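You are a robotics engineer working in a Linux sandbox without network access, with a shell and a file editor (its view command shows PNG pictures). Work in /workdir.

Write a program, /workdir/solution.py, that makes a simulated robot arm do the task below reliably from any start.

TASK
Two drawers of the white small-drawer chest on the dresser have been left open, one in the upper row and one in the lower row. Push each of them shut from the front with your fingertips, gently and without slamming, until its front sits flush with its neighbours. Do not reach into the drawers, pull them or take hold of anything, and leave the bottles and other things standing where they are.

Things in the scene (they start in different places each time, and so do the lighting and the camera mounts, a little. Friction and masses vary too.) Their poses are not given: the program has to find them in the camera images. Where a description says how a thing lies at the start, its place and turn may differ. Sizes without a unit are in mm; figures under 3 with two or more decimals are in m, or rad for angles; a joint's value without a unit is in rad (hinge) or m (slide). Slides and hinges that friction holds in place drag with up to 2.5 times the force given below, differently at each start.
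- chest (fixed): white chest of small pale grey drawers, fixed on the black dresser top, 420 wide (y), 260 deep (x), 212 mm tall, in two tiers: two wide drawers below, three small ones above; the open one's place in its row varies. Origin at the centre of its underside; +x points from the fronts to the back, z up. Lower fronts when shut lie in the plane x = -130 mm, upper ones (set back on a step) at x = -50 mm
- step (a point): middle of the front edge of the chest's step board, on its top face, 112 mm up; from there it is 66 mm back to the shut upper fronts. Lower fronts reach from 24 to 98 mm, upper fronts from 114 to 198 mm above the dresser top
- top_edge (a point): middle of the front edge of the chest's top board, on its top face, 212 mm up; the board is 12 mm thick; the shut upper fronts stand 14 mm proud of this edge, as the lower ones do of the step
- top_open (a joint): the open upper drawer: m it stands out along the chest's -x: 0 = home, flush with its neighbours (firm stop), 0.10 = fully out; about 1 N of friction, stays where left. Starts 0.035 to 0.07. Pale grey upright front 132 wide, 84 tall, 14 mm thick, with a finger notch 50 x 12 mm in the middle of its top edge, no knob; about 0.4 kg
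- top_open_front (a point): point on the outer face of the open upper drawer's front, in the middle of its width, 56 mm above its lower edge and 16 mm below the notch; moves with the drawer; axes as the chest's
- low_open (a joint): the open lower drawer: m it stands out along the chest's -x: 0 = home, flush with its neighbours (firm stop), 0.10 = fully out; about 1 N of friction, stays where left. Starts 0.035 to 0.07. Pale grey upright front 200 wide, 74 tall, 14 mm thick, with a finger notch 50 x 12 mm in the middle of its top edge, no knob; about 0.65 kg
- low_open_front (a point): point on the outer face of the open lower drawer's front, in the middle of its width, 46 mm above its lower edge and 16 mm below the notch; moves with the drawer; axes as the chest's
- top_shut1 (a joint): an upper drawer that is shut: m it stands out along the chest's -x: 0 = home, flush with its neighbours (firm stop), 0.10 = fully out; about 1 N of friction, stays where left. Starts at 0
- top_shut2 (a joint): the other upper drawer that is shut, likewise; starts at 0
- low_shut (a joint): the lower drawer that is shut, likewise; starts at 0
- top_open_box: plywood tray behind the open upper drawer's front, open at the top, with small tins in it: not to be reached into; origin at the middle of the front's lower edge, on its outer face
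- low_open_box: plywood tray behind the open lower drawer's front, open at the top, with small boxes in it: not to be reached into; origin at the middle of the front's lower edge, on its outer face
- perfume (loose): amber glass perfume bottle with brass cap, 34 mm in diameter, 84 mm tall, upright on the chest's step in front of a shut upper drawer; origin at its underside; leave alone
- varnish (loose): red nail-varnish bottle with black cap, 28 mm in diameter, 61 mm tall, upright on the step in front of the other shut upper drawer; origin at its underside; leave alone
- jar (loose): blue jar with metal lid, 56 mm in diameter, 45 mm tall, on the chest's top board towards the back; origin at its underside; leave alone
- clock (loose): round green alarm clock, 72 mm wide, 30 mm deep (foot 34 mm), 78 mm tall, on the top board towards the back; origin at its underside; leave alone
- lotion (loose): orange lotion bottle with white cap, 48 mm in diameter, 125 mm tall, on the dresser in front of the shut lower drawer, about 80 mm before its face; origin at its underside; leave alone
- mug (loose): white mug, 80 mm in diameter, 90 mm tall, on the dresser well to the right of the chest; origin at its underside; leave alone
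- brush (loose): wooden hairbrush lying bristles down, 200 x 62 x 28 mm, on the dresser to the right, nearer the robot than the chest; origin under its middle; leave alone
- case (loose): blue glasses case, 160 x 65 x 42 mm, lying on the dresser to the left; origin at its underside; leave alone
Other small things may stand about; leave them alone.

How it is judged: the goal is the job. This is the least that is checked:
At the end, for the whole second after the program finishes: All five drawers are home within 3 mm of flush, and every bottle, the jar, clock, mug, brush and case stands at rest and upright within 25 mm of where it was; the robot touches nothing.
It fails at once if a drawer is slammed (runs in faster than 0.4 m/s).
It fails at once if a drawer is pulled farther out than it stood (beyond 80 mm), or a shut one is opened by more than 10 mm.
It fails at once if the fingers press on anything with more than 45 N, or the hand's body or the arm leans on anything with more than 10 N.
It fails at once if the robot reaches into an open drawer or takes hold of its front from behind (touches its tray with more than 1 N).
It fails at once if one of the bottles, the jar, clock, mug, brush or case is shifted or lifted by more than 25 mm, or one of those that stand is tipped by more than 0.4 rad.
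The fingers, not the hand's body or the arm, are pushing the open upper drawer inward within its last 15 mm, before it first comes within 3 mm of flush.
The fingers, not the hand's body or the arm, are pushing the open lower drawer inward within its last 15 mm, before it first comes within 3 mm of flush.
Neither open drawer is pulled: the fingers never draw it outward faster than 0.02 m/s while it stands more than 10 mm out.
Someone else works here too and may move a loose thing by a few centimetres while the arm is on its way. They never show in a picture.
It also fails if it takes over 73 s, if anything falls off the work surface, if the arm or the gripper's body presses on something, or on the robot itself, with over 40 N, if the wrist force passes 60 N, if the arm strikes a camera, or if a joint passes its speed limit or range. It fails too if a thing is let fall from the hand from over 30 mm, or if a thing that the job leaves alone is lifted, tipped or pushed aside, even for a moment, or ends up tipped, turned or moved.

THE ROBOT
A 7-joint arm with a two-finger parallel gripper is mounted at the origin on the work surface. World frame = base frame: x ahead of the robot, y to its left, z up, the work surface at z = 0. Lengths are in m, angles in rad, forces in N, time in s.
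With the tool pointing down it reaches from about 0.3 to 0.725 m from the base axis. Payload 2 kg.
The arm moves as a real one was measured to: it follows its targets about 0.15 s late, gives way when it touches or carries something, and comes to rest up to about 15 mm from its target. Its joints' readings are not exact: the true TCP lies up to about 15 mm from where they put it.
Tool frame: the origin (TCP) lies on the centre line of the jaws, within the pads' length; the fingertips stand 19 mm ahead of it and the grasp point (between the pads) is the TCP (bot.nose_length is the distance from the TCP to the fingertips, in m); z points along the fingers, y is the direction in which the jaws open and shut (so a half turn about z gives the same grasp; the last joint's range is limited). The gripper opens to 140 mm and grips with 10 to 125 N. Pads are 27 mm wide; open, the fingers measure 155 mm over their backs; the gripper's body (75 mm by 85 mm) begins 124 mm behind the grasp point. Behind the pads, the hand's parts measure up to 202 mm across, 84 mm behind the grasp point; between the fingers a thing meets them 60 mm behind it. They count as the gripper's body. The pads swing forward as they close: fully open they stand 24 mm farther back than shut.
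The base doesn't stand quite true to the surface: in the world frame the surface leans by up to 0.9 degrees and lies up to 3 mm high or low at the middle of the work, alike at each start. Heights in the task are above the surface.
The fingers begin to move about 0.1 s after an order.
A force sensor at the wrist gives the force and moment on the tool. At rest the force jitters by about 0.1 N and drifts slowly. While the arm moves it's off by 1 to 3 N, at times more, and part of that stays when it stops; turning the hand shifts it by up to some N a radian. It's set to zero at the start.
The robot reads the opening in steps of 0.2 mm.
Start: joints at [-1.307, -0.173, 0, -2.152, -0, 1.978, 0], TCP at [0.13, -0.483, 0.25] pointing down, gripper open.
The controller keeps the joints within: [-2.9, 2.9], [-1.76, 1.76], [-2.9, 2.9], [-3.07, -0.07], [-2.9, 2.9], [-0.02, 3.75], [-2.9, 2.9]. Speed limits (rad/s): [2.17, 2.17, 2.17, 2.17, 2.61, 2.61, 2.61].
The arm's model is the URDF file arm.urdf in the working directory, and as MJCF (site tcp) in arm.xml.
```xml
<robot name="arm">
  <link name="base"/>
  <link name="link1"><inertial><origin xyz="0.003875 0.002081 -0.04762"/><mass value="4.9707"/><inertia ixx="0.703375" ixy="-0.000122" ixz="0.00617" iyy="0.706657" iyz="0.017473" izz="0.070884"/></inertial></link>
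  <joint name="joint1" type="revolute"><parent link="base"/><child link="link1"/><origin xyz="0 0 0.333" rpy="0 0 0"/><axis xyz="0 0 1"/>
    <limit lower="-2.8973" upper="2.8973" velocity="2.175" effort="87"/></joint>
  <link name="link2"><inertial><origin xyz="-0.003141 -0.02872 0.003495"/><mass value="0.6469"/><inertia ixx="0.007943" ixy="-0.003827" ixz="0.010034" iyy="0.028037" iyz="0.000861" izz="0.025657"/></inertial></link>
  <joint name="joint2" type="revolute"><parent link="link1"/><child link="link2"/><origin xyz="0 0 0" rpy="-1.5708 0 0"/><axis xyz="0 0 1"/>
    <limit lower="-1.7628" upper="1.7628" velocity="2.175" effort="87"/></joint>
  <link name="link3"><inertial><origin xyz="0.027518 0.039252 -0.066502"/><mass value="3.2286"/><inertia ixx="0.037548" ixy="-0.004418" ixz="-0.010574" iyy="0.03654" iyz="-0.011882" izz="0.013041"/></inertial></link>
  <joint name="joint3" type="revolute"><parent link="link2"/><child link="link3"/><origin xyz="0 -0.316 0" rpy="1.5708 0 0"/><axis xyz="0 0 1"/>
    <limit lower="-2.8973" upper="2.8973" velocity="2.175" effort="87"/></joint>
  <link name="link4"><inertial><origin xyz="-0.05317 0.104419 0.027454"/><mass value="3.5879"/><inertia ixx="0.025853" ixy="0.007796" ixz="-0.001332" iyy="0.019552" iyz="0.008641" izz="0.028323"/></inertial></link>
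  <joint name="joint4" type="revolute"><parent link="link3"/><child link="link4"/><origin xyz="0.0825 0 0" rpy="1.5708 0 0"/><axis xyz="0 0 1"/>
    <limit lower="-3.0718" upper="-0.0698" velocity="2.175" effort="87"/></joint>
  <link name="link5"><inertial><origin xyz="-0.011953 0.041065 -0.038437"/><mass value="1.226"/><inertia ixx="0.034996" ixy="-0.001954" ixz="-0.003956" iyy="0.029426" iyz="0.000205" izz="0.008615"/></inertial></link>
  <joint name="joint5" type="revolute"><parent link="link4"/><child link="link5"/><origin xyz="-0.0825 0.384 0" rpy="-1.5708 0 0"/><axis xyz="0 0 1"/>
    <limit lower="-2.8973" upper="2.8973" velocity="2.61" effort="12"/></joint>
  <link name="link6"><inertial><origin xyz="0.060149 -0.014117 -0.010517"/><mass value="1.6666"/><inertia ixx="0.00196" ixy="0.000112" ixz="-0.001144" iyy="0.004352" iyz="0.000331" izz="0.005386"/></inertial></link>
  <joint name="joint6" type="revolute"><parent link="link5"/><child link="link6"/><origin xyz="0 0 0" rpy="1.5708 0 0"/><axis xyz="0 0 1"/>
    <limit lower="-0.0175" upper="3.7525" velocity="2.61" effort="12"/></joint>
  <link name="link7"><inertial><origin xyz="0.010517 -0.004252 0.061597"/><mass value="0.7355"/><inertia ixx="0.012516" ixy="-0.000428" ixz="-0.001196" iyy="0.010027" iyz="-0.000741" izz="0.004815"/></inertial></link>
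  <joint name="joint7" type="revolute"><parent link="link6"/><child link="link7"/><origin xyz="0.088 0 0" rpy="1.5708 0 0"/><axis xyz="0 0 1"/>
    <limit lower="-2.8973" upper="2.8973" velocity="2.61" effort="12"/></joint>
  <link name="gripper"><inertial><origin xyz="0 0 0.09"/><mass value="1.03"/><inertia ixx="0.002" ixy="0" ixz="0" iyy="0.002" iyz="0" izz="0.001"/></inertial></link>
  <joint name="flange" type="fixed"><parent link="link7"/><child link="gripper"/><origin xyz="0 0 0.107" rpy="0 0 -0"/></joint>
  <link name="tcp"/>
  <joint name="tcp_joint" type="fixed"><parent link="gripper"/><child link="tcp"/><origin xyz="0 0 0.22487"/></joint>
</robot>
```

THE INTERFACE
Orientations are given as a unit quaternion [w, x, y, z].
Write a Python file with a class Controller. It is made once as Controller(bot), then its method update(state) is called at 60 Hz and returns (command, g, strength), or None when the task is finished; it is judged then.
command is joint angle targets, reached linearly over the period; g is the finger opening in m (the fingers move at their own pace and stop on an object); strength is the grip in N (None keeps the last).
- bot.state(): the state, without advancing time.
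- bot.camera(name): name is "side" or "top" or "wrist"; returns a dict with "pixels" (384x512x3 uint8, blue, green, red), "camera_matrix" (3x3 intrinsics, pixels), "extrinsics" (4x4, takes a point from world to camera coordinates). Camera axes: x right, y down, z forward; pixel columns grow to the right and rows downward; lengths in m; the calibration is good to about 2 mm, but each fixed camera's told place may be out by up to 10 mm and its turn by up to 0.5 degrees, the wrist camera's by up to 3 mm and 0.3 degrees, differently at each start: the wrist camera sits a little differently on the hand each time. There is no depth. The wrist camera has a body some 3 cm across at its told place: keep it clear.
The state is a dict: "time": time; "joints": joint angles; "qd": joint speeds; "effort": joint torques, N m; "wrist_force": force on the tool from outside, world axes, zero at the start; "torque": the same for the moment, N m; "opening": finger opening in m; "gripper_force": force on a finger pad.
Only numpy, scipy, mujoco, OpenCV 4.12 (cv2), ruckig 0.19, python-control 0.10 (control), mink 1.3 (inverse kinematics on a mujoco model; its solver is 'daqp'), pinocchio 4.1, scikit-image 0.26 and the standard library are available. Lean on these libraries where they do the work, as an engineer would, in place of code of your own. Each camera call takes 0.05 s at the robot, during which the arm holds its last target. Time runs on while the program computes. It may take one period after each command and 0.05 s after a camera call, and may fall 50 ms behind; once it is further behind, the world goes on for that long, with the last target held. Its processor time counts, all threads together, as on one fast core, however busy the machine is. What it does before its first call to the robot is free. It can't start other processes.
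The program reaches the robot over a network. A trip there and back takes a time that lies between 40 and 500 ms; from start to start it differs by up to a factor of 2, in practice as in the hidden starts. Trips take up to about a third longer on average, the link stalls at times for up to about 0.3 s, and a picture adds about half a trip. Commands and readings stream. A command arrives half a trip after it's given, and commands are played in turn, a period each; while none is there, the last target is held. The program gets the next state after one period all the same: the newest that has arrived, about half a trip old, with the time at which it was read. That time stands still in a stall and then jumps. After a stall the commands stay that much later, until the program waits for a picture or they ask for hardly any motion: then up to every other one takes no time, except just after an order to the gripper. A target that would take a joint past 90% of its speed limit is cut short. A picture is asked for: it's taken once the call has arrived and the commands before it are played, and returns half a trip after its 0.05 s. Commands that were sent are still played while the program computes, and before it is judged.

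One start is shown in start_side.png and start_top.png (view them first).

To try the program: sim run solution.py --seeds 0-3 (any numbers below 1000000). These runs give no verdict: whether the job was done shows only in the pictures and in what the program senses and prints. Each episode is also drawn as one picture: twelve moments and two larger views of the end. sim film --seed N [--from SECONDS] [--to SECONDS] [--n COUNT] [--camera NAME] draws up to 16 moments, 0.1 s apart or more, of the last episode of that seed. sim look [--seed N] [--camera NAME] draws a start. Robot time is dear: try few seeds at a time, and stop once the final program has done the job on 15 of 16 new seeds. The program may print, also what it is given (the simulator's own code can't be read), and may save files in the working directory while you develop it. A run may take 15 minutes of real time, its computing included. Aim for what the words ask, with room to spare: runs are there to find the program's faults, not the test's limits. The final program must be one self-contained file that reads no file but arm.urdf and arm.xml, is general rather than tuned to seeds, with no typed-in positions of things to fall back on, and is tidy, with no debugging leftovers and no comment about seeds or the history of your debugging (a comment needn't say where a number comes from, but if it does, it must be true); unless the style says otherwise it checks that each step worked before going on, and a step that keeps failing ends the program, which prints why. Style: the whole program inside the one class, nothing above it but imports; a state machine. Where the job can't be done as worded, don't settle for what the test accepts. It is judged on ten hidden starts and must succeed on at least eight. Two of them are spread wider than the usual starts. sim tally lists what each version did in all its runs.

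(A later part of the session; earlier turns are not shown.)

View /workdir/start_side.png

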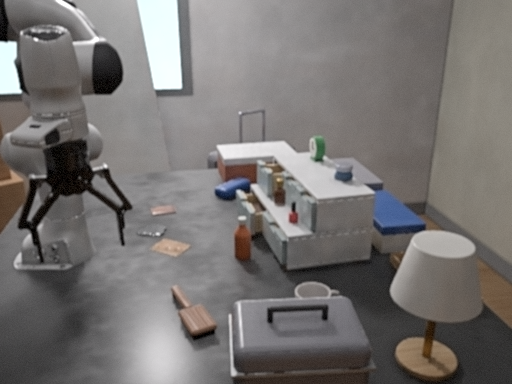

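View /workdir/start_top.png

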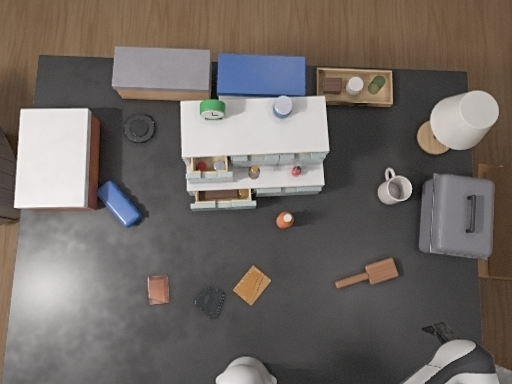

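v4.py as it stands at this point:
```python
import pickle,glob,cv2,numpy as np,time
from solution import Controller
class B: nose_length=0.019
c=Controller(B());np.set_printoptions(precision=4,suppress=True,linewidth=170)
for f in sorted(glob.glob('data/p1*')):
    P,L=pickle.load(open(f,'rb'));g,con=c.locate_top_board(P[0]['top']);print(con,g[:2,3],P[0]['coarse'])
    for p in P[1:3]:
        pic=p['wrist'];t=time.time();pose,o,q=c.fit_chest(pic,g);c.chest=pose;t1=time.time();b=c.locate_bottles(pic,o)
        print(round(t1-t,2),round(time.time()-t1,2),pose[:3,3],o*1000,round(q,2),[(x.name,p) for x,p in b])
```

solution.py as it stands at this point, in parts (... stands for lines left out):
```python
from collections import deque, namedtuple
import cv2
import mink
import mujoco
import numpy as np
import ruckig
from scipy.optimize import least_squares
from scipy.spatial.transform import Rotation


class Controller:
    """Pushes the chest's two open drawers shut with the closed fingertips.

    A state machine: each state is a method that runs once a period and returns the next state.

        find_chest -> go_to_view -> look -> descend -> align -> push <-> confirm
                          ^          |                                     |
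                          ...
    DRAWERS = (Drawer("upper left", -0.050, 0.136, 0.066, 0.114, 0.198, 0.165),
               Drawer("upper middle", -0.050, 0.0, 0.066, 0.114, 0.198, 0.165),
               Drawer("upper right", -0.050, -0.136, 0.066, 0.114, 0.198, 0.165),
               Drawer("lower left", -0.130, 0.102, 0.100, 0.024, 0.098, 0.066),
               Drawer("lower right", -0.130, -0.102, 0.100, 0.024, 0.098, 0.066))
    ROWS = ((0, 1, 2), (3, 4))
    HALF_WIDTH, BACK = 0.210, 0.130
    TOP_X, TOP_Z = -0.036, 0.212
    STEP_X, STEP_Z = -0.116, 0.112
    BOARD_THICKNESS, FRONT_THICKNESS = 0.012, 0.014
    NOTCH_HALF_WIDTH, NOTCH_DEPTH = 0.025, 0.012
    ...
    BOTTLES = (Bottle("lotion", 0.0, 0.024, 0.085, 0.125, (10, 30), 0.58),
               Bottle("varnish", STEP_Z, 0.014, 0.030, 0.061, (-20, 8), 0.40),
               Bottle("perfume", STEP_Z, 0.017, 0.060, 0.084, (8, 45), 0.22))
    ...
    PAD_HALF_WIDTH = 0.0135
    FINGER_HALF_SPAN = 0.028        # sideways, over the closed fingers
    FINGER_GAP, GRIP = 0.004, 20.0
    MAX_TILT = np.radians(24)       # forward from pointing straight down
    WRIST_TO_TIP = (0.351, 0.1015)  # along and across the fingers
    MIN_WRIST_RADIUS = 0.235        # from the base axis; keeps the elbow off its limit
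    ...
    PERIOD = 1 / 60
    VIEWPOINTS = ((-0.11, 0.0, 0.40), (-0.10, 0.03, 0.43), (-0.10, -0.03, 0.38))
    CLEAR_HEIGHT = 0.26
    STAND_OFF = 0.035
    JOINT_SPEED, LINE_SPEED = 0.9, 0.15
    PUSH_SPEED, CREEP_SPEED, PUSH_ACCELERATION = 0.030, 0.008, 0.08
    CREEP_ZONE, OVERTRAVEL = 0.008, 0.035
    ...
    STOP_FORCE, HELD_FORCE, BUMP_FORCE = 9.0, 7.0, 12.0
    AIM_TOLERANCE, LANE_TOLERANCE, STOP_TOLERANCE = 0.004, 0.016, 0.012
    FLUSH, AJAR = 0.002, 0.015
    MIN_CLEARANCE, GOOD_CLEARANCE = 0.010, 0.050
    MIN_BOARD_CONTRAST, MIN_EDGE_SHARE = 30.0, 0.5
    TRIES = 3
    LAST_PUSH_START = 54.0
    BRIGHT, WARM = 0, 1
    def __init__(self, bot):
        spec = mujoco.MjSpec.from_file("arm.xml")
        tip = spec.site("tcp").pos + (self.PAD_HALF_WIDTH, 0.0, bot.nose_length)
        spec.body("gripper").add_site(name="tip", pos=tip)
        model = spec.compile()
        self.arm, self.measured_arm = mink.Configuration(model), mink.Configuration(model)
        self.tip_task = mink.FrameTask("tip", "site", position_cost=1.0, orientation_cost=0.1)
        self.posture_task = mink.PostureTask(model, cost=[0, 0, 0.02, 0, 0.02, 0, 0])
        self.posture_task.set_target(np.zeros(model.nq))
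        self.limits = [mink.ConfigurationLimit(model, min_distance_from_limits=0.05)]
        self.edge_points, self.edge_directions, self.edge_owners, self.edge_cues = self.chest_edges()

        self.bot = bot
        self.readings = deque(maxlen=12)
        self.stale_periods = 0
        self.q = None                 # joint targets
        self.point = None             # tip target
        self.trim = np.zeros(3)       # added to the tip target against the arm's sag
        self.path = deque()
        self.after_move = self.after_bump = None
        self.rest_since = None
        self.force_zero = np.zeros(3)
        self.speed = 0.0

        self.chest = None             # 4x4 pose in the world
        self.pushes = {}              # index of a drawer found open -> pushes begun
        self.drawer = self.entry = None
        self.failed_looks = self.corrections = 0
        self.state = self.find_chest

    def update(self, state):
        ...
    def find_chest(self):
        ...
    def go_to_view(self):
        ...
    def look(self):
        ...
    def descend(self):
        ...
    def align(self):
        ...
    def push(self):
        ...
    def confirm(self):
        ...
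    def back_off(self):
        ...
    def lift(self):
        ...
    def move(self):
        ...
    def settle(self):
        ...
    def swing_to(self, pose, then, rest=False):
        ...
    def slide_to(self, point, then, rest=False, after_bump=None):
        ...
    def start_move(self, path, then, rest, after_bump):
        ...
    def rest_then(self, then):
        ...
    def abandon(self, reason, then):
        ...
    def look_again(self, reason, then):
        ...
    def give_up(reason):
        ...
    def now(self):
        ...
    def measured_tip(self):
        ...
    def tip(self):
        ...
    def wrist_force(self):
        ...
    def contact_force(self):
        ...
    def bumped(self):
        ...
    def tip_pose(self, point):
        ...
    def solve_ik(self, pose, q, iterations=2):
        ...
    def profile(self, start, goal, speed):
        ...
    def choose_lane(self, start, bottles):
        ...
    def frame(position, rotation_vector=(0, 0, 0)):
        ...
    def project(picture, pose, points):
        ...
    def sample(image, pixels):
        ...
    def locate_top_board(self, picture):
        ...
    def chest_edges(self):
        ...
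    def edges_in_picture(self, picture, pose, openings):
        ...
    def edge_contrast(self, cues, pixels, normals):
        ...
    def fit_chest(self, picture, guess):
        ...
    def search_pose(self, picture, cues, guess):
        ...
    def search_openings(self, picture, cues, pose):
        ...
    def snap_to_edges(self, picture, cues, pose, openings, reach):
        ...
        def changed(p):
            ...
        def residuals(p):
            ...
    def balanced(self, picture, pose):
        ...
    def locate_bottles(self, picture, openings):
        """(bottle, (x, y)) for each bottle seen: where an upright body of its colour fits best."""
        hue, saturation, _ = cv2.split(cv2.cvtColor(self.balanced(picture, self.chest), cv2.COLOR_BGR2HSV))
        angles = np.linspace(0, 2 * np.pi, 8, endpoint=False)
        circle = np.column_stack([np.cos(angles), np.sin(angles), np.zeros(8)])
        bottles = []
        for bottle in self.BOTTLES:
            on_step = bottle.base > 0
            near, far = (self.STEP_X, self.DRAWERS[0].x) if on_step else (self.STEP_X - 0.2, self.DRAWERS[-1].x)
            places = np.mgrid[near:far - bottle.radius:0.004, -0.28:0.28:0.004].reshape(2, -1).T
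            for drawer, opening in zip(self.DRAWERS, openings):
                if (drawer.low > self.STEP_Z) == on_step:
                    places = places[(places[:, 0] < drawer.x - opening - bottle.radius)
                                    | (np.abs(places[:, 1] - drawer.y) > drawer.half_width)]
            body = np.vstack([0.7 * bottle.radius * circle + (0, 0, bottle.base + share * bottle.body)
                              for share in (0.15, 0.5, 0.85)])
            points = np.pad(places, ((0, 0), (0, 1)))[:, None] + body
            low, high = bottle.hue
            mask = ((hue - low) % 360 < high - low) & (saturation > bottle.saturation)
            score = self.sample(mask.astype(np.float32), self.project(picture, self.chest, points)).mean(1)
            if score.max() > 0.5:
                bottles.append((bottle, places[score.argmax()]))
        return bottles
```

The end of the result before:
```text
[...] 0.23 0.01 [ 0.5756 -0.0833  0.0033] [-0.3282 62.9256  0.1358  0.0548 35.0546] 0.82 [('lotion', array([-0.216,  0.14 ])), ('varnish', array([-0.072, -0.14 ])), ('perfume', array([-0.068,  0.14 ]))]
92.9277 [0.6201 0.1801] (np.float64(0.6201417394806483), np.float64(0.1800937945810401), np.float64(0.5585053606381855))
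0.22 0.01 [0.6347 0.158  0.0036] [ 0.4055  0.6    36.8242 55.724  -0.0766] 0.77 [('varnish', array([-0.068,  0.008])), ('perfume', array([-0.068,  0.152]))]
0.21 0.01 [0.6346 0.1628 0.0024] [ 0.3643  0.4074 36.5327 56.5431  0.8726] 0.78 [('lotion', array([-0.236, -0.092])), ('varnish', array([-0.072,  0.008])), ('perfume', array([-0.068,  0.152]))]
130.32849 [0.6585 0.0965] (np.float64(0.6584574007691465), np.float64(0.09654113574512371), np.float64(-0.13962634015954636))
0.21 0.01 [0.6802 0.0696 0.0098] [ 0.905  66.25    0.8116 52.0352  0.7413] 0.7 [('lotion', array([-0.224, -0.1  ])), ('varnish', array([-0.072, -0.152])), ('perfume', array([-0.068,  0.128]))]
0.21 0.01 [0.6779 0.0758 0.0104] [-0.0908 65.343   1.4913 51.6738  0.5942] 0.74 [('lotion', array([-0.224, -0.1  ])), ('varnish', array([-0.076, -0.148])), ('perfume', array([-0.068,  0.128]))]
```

```bash
cd /workdir; python - <<'E'
s=open('solution.py').read()
s=s.replace('''            mask = ((hue - low) % 360 < high - low) & (saturation > bottle.saturation)
            score = self.sample(mask.astype(np.float32), self.project(picture, self.chest, points)).mean(1)
''','''            mask = (((hue - low) % 360 < high - low) & (saturation > bottle.saturation)).astype(np.uint8)
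            for blob in cv2.findContours(mask, cv2.RETR_EXTERNAL, cv2.CHAIN_APPROX_SIMPLE)[0]:
                cv2.fillConvexPoly(mask, cv2.convexHull(blob), 1)  # the cap hides part of the body
            score = self.sample(mask.astype(np.float32), self.project(picture, self.chest, points)).mean(1)
''')
s=s.replace("self.after_move = self.after_bump = None","self.after_move = self.after_rest = self.after_bump = None")
open('solution.py','w').write(s)
E
python v4.py
cat > mkdev.sh <<'E'
sed 's/^class Controller:/class Base:/' solution.py > dev.py
cat >> dev.py <<'F'

import pickle, time
class Tap:
    def __init__(s, bot): s.bot = bot; s.pics = []; s.nose_length = bot.nose_length
    def camera(s, n):
        p = s.bot.camera(n); s.pics.append((n, p, s.owner.chest)); return p
class Controller(Base):
    def __init__(s, bot):
        super().__init__(Tap(bot)); s.bot.owner = s; s.log = []
    def update(s, st):
        name = s.state.__name__
        r = super().update(st)
        s.log.append((name, dict(st), s.q.copy(), None if s.point is None else np.array(s.point), s.chest, s.force_zero, s.drawer and tuple(s.drawer)))
        if r is None:
            f = f'data/run_{int(time.time())}_{s.chest[0,3]:.3f}.pkl'; print(f)
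            pickle.dump((s.bot.pics, s.log), open(f, 'wb'))
        return r
F
E
sh mkdev.sh; sim run dev.py --seeds 1
```

```text
89.58942 [ 0.563  -0.0816] (np.float64(0.5630286311301028), np.float64(-0.08164027634501707), np.float64(0.03490658503988659))
0.4 0.02 [ 0.5765 -0.0869  0.0039] [ 0.3888 62.9068  0.3014  0.2128 35.4329] 0.81 [('lotion', array([-0.216,  0.14 ])), ('varnish', array([-0.072, -0.14 ])), ('perfume', array([-0.068,  0.144]))]
0.36 0.01 [ 0.5756 -0.0833  0.0033] [-0.3282 62.9256  0.1358  0.0548 35.0546] 0.82 [('lotion', array([-0.216,  0.14 ])), ('varnish', array([-0.072, -0.14 ])), ('perfume', array([-0.068,  0.14 ]))]
92.9277 [0.6201 0.1801] (np.float64(0.6201417394806483), np.float64(0.1800937945810401), np.float64(0.5585053606381855))
0.36 0.02 [0.6347 0.158  0.0036] [ 0.4055  0.6    36.8242 55.724  -0.0766] 0.77 [('lotion', array([-0.236, -0.092])), ('varnish', array([-0.068,  0.008])), ('perfume', array([-0.072,  0.152]))]
0.36 0.02 [0.6346 0.1628 0.0024] [ 0.3643  0.4074 36.5327 56.5431  0.8726] 0.78 [('lotion', array([-0.236, -0.088])), ('varnish', array([-0.072,  0.008])), ('perfume', array([-0.068,  0.156]))]
130.32849 [0.6585 0.0965] (np.float64(0.6584574007691465), np.float64(0.09654113574512371), np.float64(-0.13962634015954636))
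0.36 0.01 [0.6802 0.0696 0.0098] [ 0.905  66.25    0.8116 52.0352  0.7413] 0.7 [('lotion', array([-0.224, -0.1  ])), ('varnish', array([-0.068, -0.152])), ('perfume', array([-0.068,  0.128]))]
0.36 0.01 [0.6779 0.0758 0.0104] [-0.0908 65.343   1.4913 51.6738  0.5942] 0.74 [('lotion', array([-0.228, -0.096])), ('varnish', array([-0.072, -0.152])), ('perfume', array([-0.068,  0.128]))]
seed 1: ran (37.85 s, 0.79 s of it while the program computed)
  peaks (forces smoothed over 0.04 s; joint_speed as a share of its limit): {'wrist_N': 12.26, 'joint_speed': 0.42}
  printed:
    standing out: upper middle 65.7 mm, lower left 51.4 mm
    upper middle drawer: stop felt with 10.5 N
    standing out: upper middle 2.0 mm, lower left 51.3 mm
    lower left drawer: stop felt with 11.0 N
    standing out: upper middle 0.7 mm, lower left -1.4 mm
    done: both drawers are flush
    data/run_1799222009_0.678.pkl
seed 1 drawn, picture: /workdir/pics/film_6_1.png
1 run
```

View /workdir/pics/film_6_1.png

```bash
cd /workdir; cat > tr.py <<'E'
import pickle,sys,numpy as np
from solution import Controller
class B: nose_length=0.019
c=Controller(B());np.set_printoptions(precision=1,suppress=True,linewidth=170)
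P,L=pickle.load(open(sys.argv[1],'rb'));last=None
for i,(n,st,q,pt,ch,f0,d) in enumerate(L):
    if ch is None or pt is None: continue
    if n!=last or i%int(sys.argv[2])==0:
        c.readings.append(st);c.chest=ch;T=np.linalg.inv(ch)@c.measured_tip()
        print(f"{st['time']:.2f} {n:10s}",pt*1000,T[:3,3]*1000,'F',ch[:3,:3].T@(st['wrist_force']-f0),'tilt %.1f %.1f'%(np.degrees(np.arcsin(T[0,2])),np.degrees(np.arcsin(T[1,2]))),'q4 %.2f'%st['joints'][3])
    last=n
E
python tr.py data/run_*0.678.pkl 15
```

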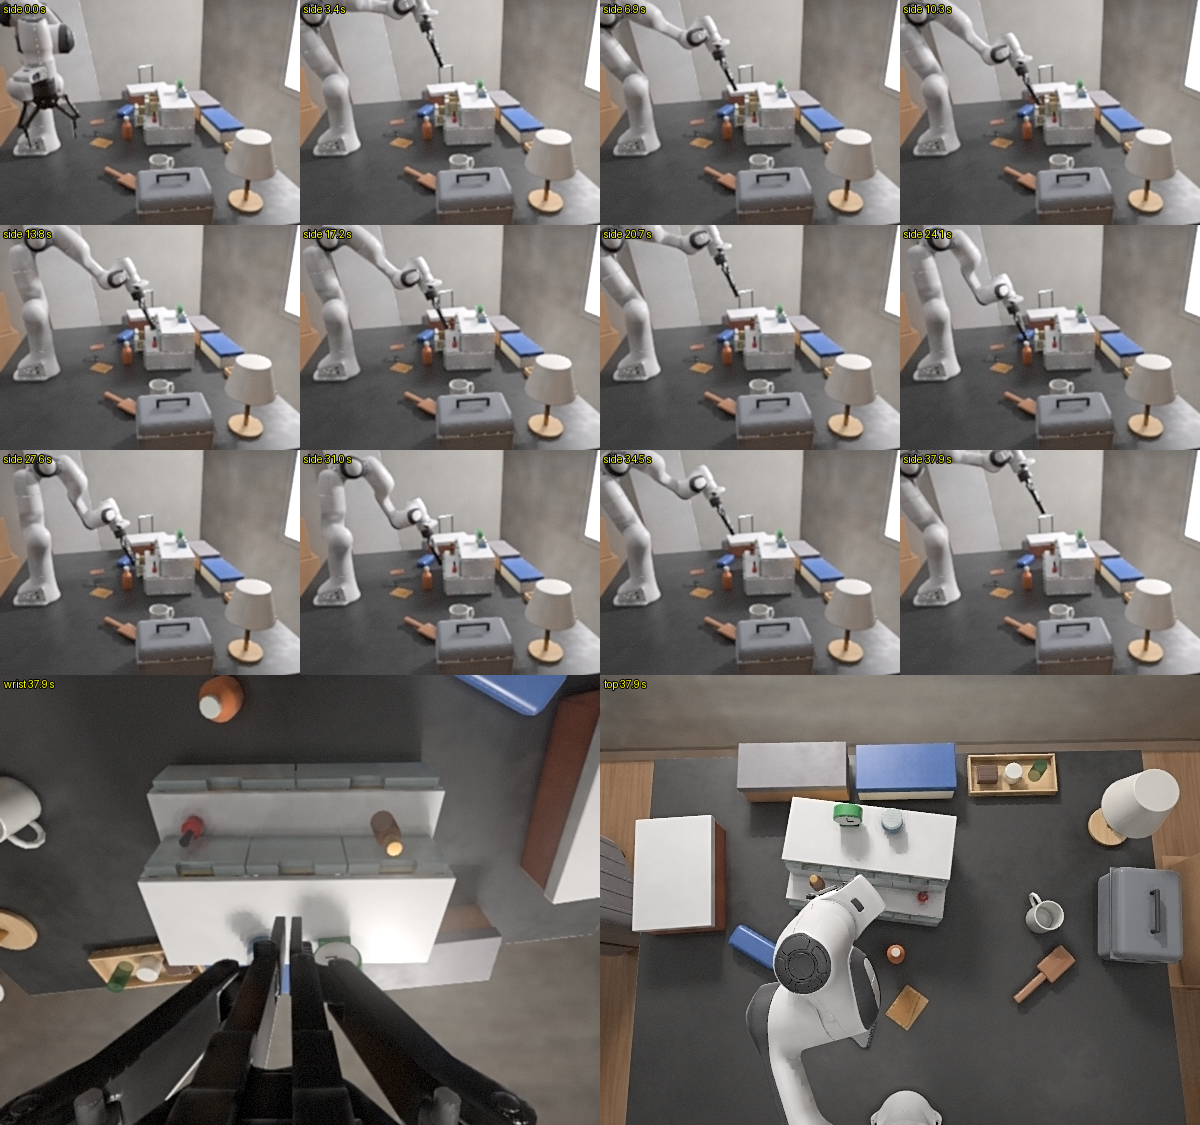

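```text
1.20 move       [-110.    0.  400.] [-433.4 -668.1  325.1] F [-0.1  0.4  1.3] tilt 0.5 -1.3 q4 -1.94
1.23 move       [-110.    0.  400.] [-433.6 -667.5  328.9] F [-0.7  0.4  2. ] tilt 0.5 -1.3 q4 -1.93
1.47 move       [-110.    0.  400.] [-435.  -664.2  338.3] F [ 0.1  0.6 -0.1] tilt 0.4 -0.9 q4 -1.91
1.72 move       [-110.    0.  400.] [-427.9 -661.   337.1] F [-2.4 -1.  -0.3] tilt 0.3 -0.8 q4 -1.91
1.98 move       [-110.    0.  400.] [-359.7 -624.8  338.3] F [-1.  -0.1  0.1] tilt 0.3 -1.0 q4 -1.91
2.23 move       [-110.    0.  400.] [-258.  -553.   348.8] F [ 4.1  2.4 -0.2] tilt 1.8 -3.1 q4 -1.91
2.47 move       [-110.    0.  400.] [-183.2 -468.   356.6] F [1.8 1.  0.3] tilt 4.3 -5.4 q4 -1.94
2.73 move       [-110.    0.  400.] [-124.  -358.1  365.4] F [2.4 1.2 2. ] tilt 8.3 -6.6 q4 -1.98
2.98 move       [-110.    0.  400.] [ -92.3 -239.8  374.8] F [-0.5  3.6  0.4] tilt 12.9 -6.1 q4 -2.02
3.21 move       [-110.    0.  400.] [ -87.8 -123.5  384.1] F [ 2.3  4.7 -1.6] tilt 17.2 -4.0 q4 -2.06
3.48 move       [-110.    0.  400.] [-107.1  -18.1  393.6] F [-0.9  7.5  1.3] tilt 20.9 -0.7 q4 -2.09
3.50 settle     [-110.    0.  400.] [-108.8  -12.7  394.2] F [-2.   7.3  1.1] tilt 21.1 -0.5 q4 -2.10
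3.72 settle     [-110.    0.  400.] [-114.3    2.9  396.5] F [-0.9  5.7  1.4] tilt 22.1 0.2 q4 -2.11
3.98 settle     [-110.    0.  400.] [-112.7    0.2  396. ] F [-0.8  5.5  1.3] tilt 22.1 0.2 q4 -2.11
4.10 look       [-151.3    0.   260. ] [-127.5   19.7  389.9] F [-0.7  5.3  1.4] tilt 20.7 0.8 q4 -2.11
4.58 move       [-151.3    0.   260. ] [-127.5   19.7  389.9] F [-0.6  5.4  1.5] tilt 20.7 0.8 q4 -2.11
4.68 move       [-151.3    0.   260. ] [-127.5   19.7  389.9] F [-0.6  5.5  1.5] tilt 20.7 0.8 q4 -2.11
4.93 move       [-151.3    0.   260. ] [-127.5   19.7  389.7] F [-0.8  5.3  1.8] tilt 20.7 0.8 q4 -2.12
5.18 move       [-151.3    0.   260. ] [-128.2   20.1  372.4] F [-0.2  5.3  3.8] tilt 20.5 0.8 q4 -2.16
5.42 move       [-151.3    0.   260. ] [-134.7   16.2  315.3] F [-0.2  5.2  0.2] tilt 20.1 0.7 q4 -2.31
5.68 move       [-151.3    0.   260. ] [-149.4    6.3  260.4] F [-0.7  5.4 -0.7] tilt 20.5 0.8 q4 -2.48
5.70 settle     [-151.3    0.   260. ] [-150.3    5.9  258.5] F [-1.3  4.8 -0.6] tilt 20.6 0.8 q4 -2.48
5.92 settle     [-151.3    0.   260. ] [-155.     3.3  252.2] F [-1.3  5.4  0.9] tilt 21.5 1.0 q4 -2.53
6.18 settle     [-151.3    0.   260. ] [-154.8    3.3  255. ] F [-0.6  5.4  1.5] tilt 21.8 1.1 q4 -2.53
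6.31 descend    [-151.3    0.   260. ] [-154.9    3.2  254.8] F [ 0.  -0.1 -0. ] tilt 21.8 1.1 q4 -2.53
6.33 move       [-151.3    0.   260. ] [-154.9    3.2  254.7] F [ 0.1 -0.  -0.1] tilt 21.8 1.1 q4 -2.53
6.42 move       [-151.3    0.   259.5] [-154.9    3.2  254.7] F [0.1 0.1 0. ] tilt 21.8 1.1 q4 -2.53
6.67 move       [-151.3    0.   246.6] [-154.9    3.2  254.7] F [-0.  -0.1  0.1] tilt 21.8 1.1 q4 -2.53
6.93 move       [-151.3    0.   213.7] [-156.8    2.2  246.9] F [-0.8 -0.1  0.8] tilt 21.8 1.1 q4 -2.55
7.17 move       [-151.3    0.   180. ] [-159.3    0.5  219.2] F [-0.7  0.9  0.2] tilt 21.8 1.0 q4 -2.61
7.44 move       [-151.3    0.   165.7] [-159.    -0.3  178.6] F [-0.   0.3  0.2] tilt 21.6 1.1 q4 -2.66
7.59 settle     [-151.3    0.   165. ] [-157.8   -0.1  165.1] F [-0.2 -0.3 -0.9] tilt 21.6 1.2 q4 -2.67
7.67 settle     [-151.3    0.   165. ] [-157.     0.2  161.6] F [ 0.3 -0.7 -0.6] tilt 21.6 1.3 q4 -2.67
7.93 settle     [-151.3    0.   165. ] [-155.9    0.9  160.6] F [ 0.1 -0.1  0.3] tilt 21.7 1.4 q4 -2.67
8.17 settle     [-151.3    0.   165. ] [-155.9    1.   160.6] F [ 0.2 -0.1  0.1] tilt 21.7 1.4 q4 -2.67
8.20 align      [-151.3    0.   165. ] [-155.9    1.   160.6] F [ 0.2 -0.1  0.1] tilt 21.7 1.4 q4 -2.67
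8.23 move       [-151.3   -0.   165. ] [-155.9    1.   160.6] F [ 0.2 -0.1  0.1] tilt 21.7 1.4 q4 -2.67
8.44 move       [-151.3   -0.5  167.2] [-155.9    1.   160.6] F [ 0.1 -0.1  0.2] tilt 21.7 1.4 q4 -2.67
8.68 settle     [-151.3   -1.   169.4] [-155.8    1.   160.7] F [ 0.1 -0.2  0.1] tilt 21.7 1.4 q4 -2.67
8.93 settle     [-151.3   -1.   169.4] [-155.4    1.   161.9] F [-0.2 -0.1 -0. ] tilt 21.9 1.4 q4 -2.67
9.18 settle     [-151.3   -1.   169.4] [-155.3    1.   162.3] F [ 0.1 -0.2  0. ] tilt 21.9 1.4 q4 -2.67
9.32 align      [-151.3   -1.   169.4] [-155.2    1.   162.3] F [-0.1 -0.1  0. ] tilt 21.9 1.4 q4 -2.67
9.35 push       [-151.3   -1.   169.4] [-155.3    1.   162.3] F [-0.  -0.1 -0. ] tilt 21.9 1.4 q4 -2.67
9.43 push       [-150.8   -1.   169.4] [-155.3    1.   162.3] F [ 0.  0. -0.] tilt 21.9 1.4 q4 -2.67
9.67 push       [-146.2   -1.   169.4] [-155.2    1.   162.3] F [ 0.1  0.  -0.1] tilt 21.9 1.4 q4 -2.67
9.92 push       [-138.7   -1.   169.4] [-154.2   -0.   163. ] F [-0.4 -0.  -0.3] tilt 22.0 1.4 q4 -2.67
10.18 push       [-131.2   -1.   169.4] [-148.6   -1.2  166.9] F [-0.1  0.1  0.7] tilt 22.4 1.4 q4 -2.66
10.43 push       [-123.7   -1.   169.4] [-142.1   -1.   166.4] F [-0.1 -0.1  0.2] tilt 22.3 1.3 q4 -2.64
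10.68 push       [-116.2   -1.   169.4] [-134.2   -1.1  166.2] F [-0.2 -0.6  0.2] tilt 22.2 1.3 q4 -2.62
10.93 push       [-108.7   -1.   169.4] [-126.7   -1.4  166.2] F [0.  0.1 0.3] tilt 22.2 1.3 q4 -2.60
11.18 push       [-101.2   -1.   169.4] [-119.8   -1.6  166.2] F [-2.1 -0.4  1.1] tilt 22.2 1.2 q4 -2.58
11.43 push       [-93.7  -1.  169.4] [-113.4   -1.8  166.1] F [-2.6 -0.3  0.5] tilt 22.2 1.2 q4 -2.56
11.69 push       [-86.2  -1.  169.4] [-105.3   -1.9  166. ] F [-2.6  0.2  0.4] tilt 22.2 1.2 q4 -2.54
11.93 push       [-78.7  -1.  169.4] [-97.9  -2.1 165.9] F [-2.1  0.5  1. ] tilt 22.3 1.2 q4 -2.51
12.16 push       [-71.2  -1.  169.4] [-90.7  -2.2 165.8] F [-2.2  0.5  0.4] tilt 22.3 1.3 q4 -2.49
12.43 push       [-63.7  -1.  169.4] [-82.3  -2.3 165.7] F [-2.2 -0.3  0.7] tilt 22.3 1.3 q4 -2.47
12.68 push       [-57.3  -1.  169.4] [-74.6  -2.5 165.6] F [-2.4 -0.2  0.9] tilt 22.4 1.3 q4 -2.45
12.93 push       [-55.3  -1.  169.4] [-67.1  -2.6 165.5] F [-1.7 -0.3  1. ] tilt 22.5 1.3 q4 -2.43
13.18 push       [-53.3  -1.  169.4] [-63.5  -2.6 165.5] F [-2.2 -0.7  0.8] tilt 22.5 1.3 q4 -2.42
13.43 push       [-51.3  -1.  169.4] [-62.   -2.7 165.4] F [-2.1 -0.9  0.4] tilt 22.5 1.3 q4 -2.41
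13.68 push       [-49.3  -1.  169.4] [-59.9  -2.7 165.4] F [-2.1 -1.   0.5] tilt 22.6 1.4 q4 -2.41
13.94 push       [-47.3  -1.  169.4] [-57.7  -2.7 165.4] F [-2.3 -0.8  0.3] tilt 22.6 1.4 q4 -2.40
14.17 push       [-45.3  -1.  169.4] [-55.9  -2.7 165.4] F [-5.1 -1.3  2.9] tilt 22.6 1.4 q4 -2.39
14.42 push       [-43.3  -1.  169.4] [-55.8  -2.7 165.4] F [-6.2 -1.5  2.4] tilt 22.6 1.4 q4 -2.39
14.68 push       [-41.3  -1.  169.4] [-55.7  -2.7 165.4] F [-7.7 -1.5  2.9] tilt 22.6 1.4 q4 -2.39
14.92 push       [-39.3  -1.  169.4] [-55.7  -2.7 165.4] F [-9.1 -1.4  3.6] tilt 22.6 1.4 q4 -2.39
14.97 settle     [-39.3  -1.  169.4] [-55.6  -2.7 165.4] F [-9.5 -1.5  3.8] tilt 22.5 1.4 q4 -2.39
15.17 settle     [-39.3  -1.  169.4] [-55.6  -2.8 165.4] F [-10.6  -1.5   4.3] tilt 22.4 1.3 q4 -2.39
15.43 settle     [-39.3  -1.  169.4] [-55.5  -2.8 165.4] F [-10.4  -1.6   4.5] tilt 22.3 1.3 q4 -2.39
15.53 confirm    [-39.3  -1.  169.4] [-55.6  -2.8 165.4] F [-10.6  -1.5   4.4] tilt 22.3 1.3 q4 -2.39
15.53 back_off   [-39.3  -1.  169.4] [-55.6  -2.8 165.4] F [-10.6  -1.5   4.4] tilt 22.3 1.3 q4 -2.39
15.53 move       [-39.3  -1.  169.4] [-55.6  -2.8 165.4] F [-10.6  -1.5   4.4] tilt 22.3 1.3 q4 -2.39
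15.68 move       [-39.6  -1.  169.4] [-55.6  -2.8 165.4] F [-10.6  -1.5   4.4] tilt 22.3 1.3 q4 -2.39
15.93 move       [-51.1  -1.  169.4] [-55.6  -2.8 165.4] F [-10.5  -1.6   4.4] tilt 22.3 1.3 q4 -2.39
16.18 move       [-77.3  -1.  169.4] [-55.9  -2.7 165.2] F [-6.9 -2.2  5.2] tilt 22.3 1.2 q4 -2.39
16.43 move       [-94.2  -1.  169.4] [-68.5   2.1 160.4] F [ 0.7  0.4 -0.3] tilt 21.7 1.3 q4 -2.42
16.68 move       [-95.6  -1.  169.5] [-91.2   1.8 162.2] F [-0.3 -0.   0.5] tilt 21.7 1.1 q4 -2.48
16.93 move       [-95.6  -1.  178.5] [-96.8  -0.9 164.5] F [ 0.3  0.1 -0.2] tilt 21.9 1.0 q4 -2.50
17.19 move       [-95.6  -1.  208.5] [-95.9  -0.5 167.6] F [-0.1  0.5 -1.6] tilt 22.2 1.1 q4 -2.50
17.43 move       [-95.6  -1.  243. ] [-88.    1.5 195.6] F [-0.4 -0.3 -0.9] tilt 24.3 1.4 q4 -2.49
17.68 move       [-95.6  -1.  259. ] [-86.6  -1.2 234.7] F [-0.3 -0.3  0.5] tilt 25.1 0.9 q4 -2.45
17.93 move       [-110.    0.  400.] [-89.   -2.3 255.2] F [-0.2  0.4  0.4] tilt 25.1 0.6 q4 -2.42
18.19 move       [-110.    0.  400.] [-89.4  -2.5 257.2] F [-0.2 -0.2  0. ] tilt 24.9 0.5 q4 -2.42
18.44 move       [-110.    0.  400.] [-85.8  -1.5 273.6] F [-0.1  0.3 -1. ] tilt 25.1 0.4 q4 -2.38
18.68 move       [-110.    0.  400.] [-85.8  -0.2 336.4] F [ 0.5 -1.2  0.8] tilt 25.8 0.0 q4 -2.27
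18.93 settle     [-110.    0.  400.] [-100.    -1.5  393.7] F [-0.4 -0.5  2.3] tilt 25.8 -0.1 q4 -2.17
19.18 settle     [-110.    0.  400.] [-104.9   -2.7  400.6] F [-0.5 -0.4  0. ] tilt 25.3 -0.3 q4 -2.15
19.43 settle     [-110.    0.  400.] [-104.9   -2.8  399.5] F [-0.1 -0.   0.2] tilt 25.2 -0.3 q4 -2.15
19.53 look       [-216.8  102.   260. ] [-104.1   -1.9  400. ] F [ 0.1 -0.1  0.1] tilt 25.3 -0.3 q4 -2.15
19.96 move       [-216.8  102.   260. ] [-104.1   -1.8  400. ] F [-0.2 -0.1  0.1] tilt 25.3 -0.3 q4 -2.15
20.12 move       [-216.8  102.   260. ] [-104.1   -1.9  400. ] F [-0.2 -0.   0.1] tilt 25.3 -0.3 q4 -2.15
20.36 move       [-216.8  102.   260. ] [-104.3   -1.3  399.7] F [-0.2 -0.5  0.3] tilt 25.2 -0.3 q4 -2.15
20.62 move       [-216.8  102.   260. ] [-124.    22.3  372.6] F [ 0.1 -2.8  0.3] tilt 22.9 -0.1 q4 -2.19
20.87 move       [-216.8  102.   260. ] [-174.    78.7  303.1] F [-0.4 -0.7 -0.8] tilt 20.6 -0.1 q4 -2.34
21.09 settle     [-216.8  102.   260. ] [-212.9  102.2  257.9] F [-1.1  0.5 -1.9] tilt 20.6 -0.2 q4 -2.48
21.12 settle     [-216.8  102.   260. ] [-215.2  102.9  255.7] F [-1.2  1.5 -1.7] tilt 20.7 -0.2 q4 -2.48
21.38 settle     [-216.8  102.   260. ] [-220.7  102.3  254.7] F [-0.4 -0.3  0. ] tilt 21.6 0.2 q4 -2.52
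21.62 settle     [-216.8  102.   260. ] [-220.6  102.3  255.4] F [-0.1  0.1  0.1] tilt 21.7 0.2 q4 -2.52
21.70 descend    [-216.8  102.   260. ] [-220.7  102.3  255.4] F [-0. -0. -0.] tilt 21.7 0.2 q4 -2.52
21.72 move       [-216.8  102.   260. ] [-220.6  102.3  255.3] F [ 0.  -0.1 -0.1] tilt 21.7 0.2 q4 -2.52
21.88 move       [-216.8  102.   258.6] [-220.6  102.4  255.4] F [ 0.  -0.1 -0.1] tilt 21.7 0.2 q4 -2.52
22.12 move       [-216.8  102.   241.4] [-220.7  102.3  255. ] F [0.2 0.2 0.1] tilt 21.7 0.2 q4 -2.52
22.37 move       [-216.8  102.   206.4] [-223.   101.2  244. ] F [-0.6 -0.3  0.7] tilt 21.7 0.3 q4 -2.55
22.58 move       [-216.8  102.   169.2] [-224.7   99.8  215.7] F [1.2 0.7 0.9] tilt 21.5 0.5 q4 -2.60
22.87 move       [-216.8  102.   132. ] [-224.2   99.   172.6] F [ 0.5 -0.2 -0. ] tilt 21.1 0.6 q4 -2.66
23.08 move       [-216.8  102.    95.2] [-223.9   97.9  141.7] F [ 0.2  0.6 -0.9] tilt 20.8 0.7 q4 -2.69
23.37 move       [-216.8  102.    70.6] [-223.4   96.2  101.8] F [ 0.  -0.6  0.1] tilt 20.0 0.7 q4 -2.70
23.61 move       [-216.8  102.    66. ] [-224.4   94.5   72.1] F [ 0.  -0.6 -0.5] tilt 18.9 0.7 q4 -2.70
23.64 settle     [-216.8  102.    66. ] [-223.9   94.2   69.6] F [-0.5 -0.5 -1.1] tilt 18.8 0.7 q4 -2.70
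23.87 settle     [-216.8  102.    66. ] [-221.6   96.3   63. ] F [ 0.3  0.  -0.5] tilt 18.5 0.7 q4 -2.68
24.12 settle     [-216.8  102.    66. ] [-221.3   97.6   63.6] F [ 0.2 -0.1 -0.3] tilt 18.6 0.8 q4 -2.68
24.25 align      [-216.8  102.    66. ] [-221.2   97.5   63.6] F [ 0.2 -0.1 -0.1] tilt 18.6 0.8 q4 -2.68
24.27 move       [-216.8  102.    66. ] [-221.2   97.4   63.6] F [ 0.1 -0.2 -0.2] tilt 18.6 0.8 q4 -2.68
24.36 move       [-216.8  102.5   66.2] [-221.2   97.4   63.6] F [ 0.2 -0.1 -0.2] tilt 18.6 0.8 q4 -2.68
24.60 move       [-216.8  106.4   68.3] [-221.2   97.6   63.7] F [ 0.1 -0.3 -0.4] tilt 18.6 0.8 q4 -2.68
24.72 settle     [-216.8  106.5   68.4] [-221.2   99.5   64.5] F [ 0.3  0.  -0.4] tilt 18.7 0.9 q4 -2.68
24.87 settle     [-216.8  106.5   68.4] [-221.1  103.6   66.2] F [0.1 0.1 0. ] tilt 18.9 1.2 q4 -2.68
25.11 settle     [-216.8  106.5   68.4] [-220.8  104.    66.6] F [ 0.5 -0.2 -0.1] tilt 18.9 1.2 q4 -2.68
25.34 align      [-216.8  106.5   68.4] [-220.7  103.9   66.6] F [-0.1  0.  -0. ] tilt 18.9 1.2 q4 -2.68
25.37 push       [-216.8  106.5   68.4] [-220.7  103.9   66.6] F [-0.1 -0.  -0. ] tilt 18.9 1.2 q4 -2.68
25.62 push       [-213.8  106.5   68.4] [-220.7  103.9   66.6] F [-0.1  0.1 -0.1] tilt 18.9 1.2 q4 -2.68
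25.88 push       [-206.7  106.5   68.4] [-218.9  103.3   67.4] F [ 0.   0.3 -0.1] tilt 19.0 1.2 q4 -2.67
26.12 push       [-199.2  106.5   68.4] [-212.8  103.    68.5] F [-0.2 -0.3 -0.3] tilt 19.1 1.3 q4 -2.66
26.37 push       [-191.7  106.5   68.4] [-205.3  103.3   68. ] F [-0.4 -0.1 -0.3] tilt 19.1 1.3 q4 -2.64
26.62 push       [-184.2  106.5   68.4] [-197.8  103.6   67.9] F [-0.2  0.  -0.5] tilt 19.1 1.3 q4 -2.62
26.80 push       [-176.7  106.5   68.4] [-192.4  103.7   67.8] F [-0.6 -0.5  0.3] tilt 19.2 1.3 q4 -2.61
27.11 push       [-175.2  106.5   68.4] [-185.6  103.9   67.3] F [-1.9 -0.9  1.5] tilt 19.2 1.3 q4 -2.59
27.37 push       [-169.   106.5   68.4] [-182.5  103.9   67.3] F [-2.  -0.5  1. ] tilt 19.2 1.3 q4 -2.58
27.62 push       [-161.5  106.5   68.4] [-179.1  103.7   67.4] F [-2.1  0.   0.8] tilt 19.3 1.3 q4 -2.58
27.86 push       [-154.   106.5   68.4] [-171.9  103.6   67.3] F [-2.1  0.3  0.4] tilt 19.4 1.3 q4 -2.56
28.12 push       [-146.5  106.5   68.4] [-163.6  103.4   67.2] F [-1.7  0.5  0.5] tilt 19.5 1.2 q4 -2.54
28.35 push       [-139.   106.5   68.4] [-156.5  103.2   67.1] F [-1.7  0.4  0. ] tilt 19.7 1.1 q4 -2.52
28.60 push       [-135.9  106.5   68.4] [-148.9  103.    67. ] F [-2.   0.2  0.2] tilt 19.8 1.1 q4 -2.50
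28.85 push       [-133.9  106.5   68.4] [-142.3  102.9   66.9] F [-1.6  0.1  0.6] tilt 19.9 1.1 q4 -2.49
29.12 push       [-131.9  106.5   68.4] [-140.2  102.9   66.9] F [-1.8  0.4  0.4] tilt 19.9 1.0 q4 -2.48
29.37 push       [-129.9  106.5   68.4] [-138.5  102.9   66.9] F [-2.1  0.5  0.4] tilt 19.9 1.0 q4 -2.48
29.60 push       [-127.9  106.5   68.4] [-136.6  102.8   66.9] F [-1.6  0.3  0.5] tilt 19.9 1.0 q4 -2.47
29.87 push       [-125.9  106.5   68.4] [-135.8  102.9   66.8] F [-4.4 -0.4  2.8] tilt 19.9 1.1 q4 -2.47
30.11 push       [-123.9  106.5   68.4] [-135.8  102.9   66.8] F [-5.3 -0.5  2.4] tilt 19.8 1.1 q4 -2.47
30.37 push       [-121.9  106.5   68.4] [-135.6  102.9   66.9] F [-6.8 -0.7  3.4] tilt 19.8 1.1 q4 -2.47
30.61 push       [-119.9  106.5   68.4] [-135.6  102.9   66.9] F [-8.4 -0.7  4.3] tilt 19.7 1.2 q4 -2.47
30.77 settle     [-119.   106.5   68.4] [-135.5  102.9   66.9] F [-9.5 -1.   4.6] tilt 19.7 1.2 q4 -2.47
30.86 settle     [-119.   106.5   68.4] [-135.5  102.9   66.9] F [-9.9 -1.1  5.1] tilt 19.6 1.2 q4 -2.47
31.11 settle     [-119.   106.5   68.4] [-135.4  102.9   66.9] F [-11.   -1.4   5.6] tilt 19.6 1.3 q4 -2.47
31.35 settle     [-119.   106.5   68.4] [-135.4  102.9   66.9] F [-11.   -1.4   5.8] tilt 19.6 1.3 q4 -2.47
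31.37 confirm    [-119.   106.5   68.4] [-135.4  102.9   66.9] F [-11.   -1.3   5.7] tilt 19.6 1.3 q4 -2.47
31.40 back_off   [-119.   106.5   68.4] [-135.4  102.9   66.9] F [-11.   -1.4   5.7] tilt 19.6 1.3 q4 -2.47
31.42 move       [-119.   106.5   68.4] [-135.4  102.9   66.9] F [-10.9  -1.3   5.7] tilt 19.6 1.3 q4 -2.47
31.62 move       [-122.   106.5   68.4] [-135.4  102.9   66.9] F [-11.   -1.3   5.7] tilt 19.6 1.3 q4 -2.47
31.87 move       [-142.6  106.5   68.4] [-135.5  103.    66.9] F [-10.   -2.1   5.5] tilt 19.6 1.3 q4 -2.47
32.11 move       [-167.7  106.5   68.4] [-138.4  105.7   65.8] F [ 0.7 -0.4  0.2] tilt 19.5 1.3 q4 -2.47
32.37 move       [-175.4  106.5   68.4] [-163.   112.9   58.5] F [-0.6  0.8 -0.6] tilt 18.6 1.4 q4 -2.51
32.60 move       [-175.4  106.5   70.2] [-173.9  110.6   62.6] F [-0.4 -0.4 -0.1] tilt 18.8 1.5 q4 -2.55
32.87 move       [-175.4  106.5   89. ] [-174.4  109.4   63.8] F [-0.1 -0.   0. ] tilt 18.9 1.5 q4 -2.55
33.12 move       [-175.4  106.5  124.5] [-170.1  114.5   76.9] F [-1.3 -0.4 -0.6] tilt 20.0 2.2 q4 -2.55
33.36 move       [-175.4  106.5  161.7] [-165.8  117.5  111.9] F [-0.6 -0.3 -0.2] tilt 21.7 2.5 q4 -2.55
33.58 move       [-175.4  106.5  198.9] [-167.3  115.5  147.9] F [-1.5  0.4  0.6] tilt 22.8 2.2 q4 -2.55
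33.88 move       [-175.4  106.5  235.2] [-168.4  110.4  190.8] F [-0.9 -0.4  1.2] tilt 23.9 1.8 q4 -2.54
34.12 move       [-175.4  106.5  257. ] [-167.1  109.   226.3] F [-1.3 -0.2 -0.1] tilt 24.5 1.4 q4 -2.50
34.36 move       [-110.    0.  400.] [-168.2  108.4  253.2] F [-0.6 -0.7  1.3] tilt 24.7 1.1 q4 -2.46
34.62 move       [-110.    0.  400.] [-169.4  107.4  257.6] F [-0.6 -0.3  0.6] tilt 24.6 0.9 q4 -2.45
34.86 move       [-110.    0.  400.] [-165.9  104.9  262.8] F [-1.6 -0.1 -1.9] tilt 24.5 0.9 q4 -2.44
35.09 move       [-110.    0.  400.] [-135.2   72.   307.7] F [ 0.7 -0.2 -0.2] tilt 25.1 0.5 q4 -2.35
35.37 move       [-110.    0.  400.] [-106.6   15.6  377.8] F [-0.3  0.1  0.5] tilt 25.6 0.0 q4 -2.20
35.43 settle     [-110.    0.  400.] [-104.4    6.8  389. ] F [-0.  -0.1  2.7] tilt 25.6 0.0 q4 -2.18
35.62 settle     [-110.    0.  400.] [-103.7   -1.4  400.4] F [-0.6 -0.8  1.2] tilt 25.3 0.1 q4 -2.15
35.87 settle     [-110.    0.  400.] [-104.8   -1.7  399.5] F [-0.8 -0.   0.5] tilt 25.1 0.1 q4 -2.15
36.03 look       [-110.    0.  400.] [-105.1   -2.1  399. ] F [-0.8 -0.1  0.4] tilt 25.3 0.1 q4 -2.15
```

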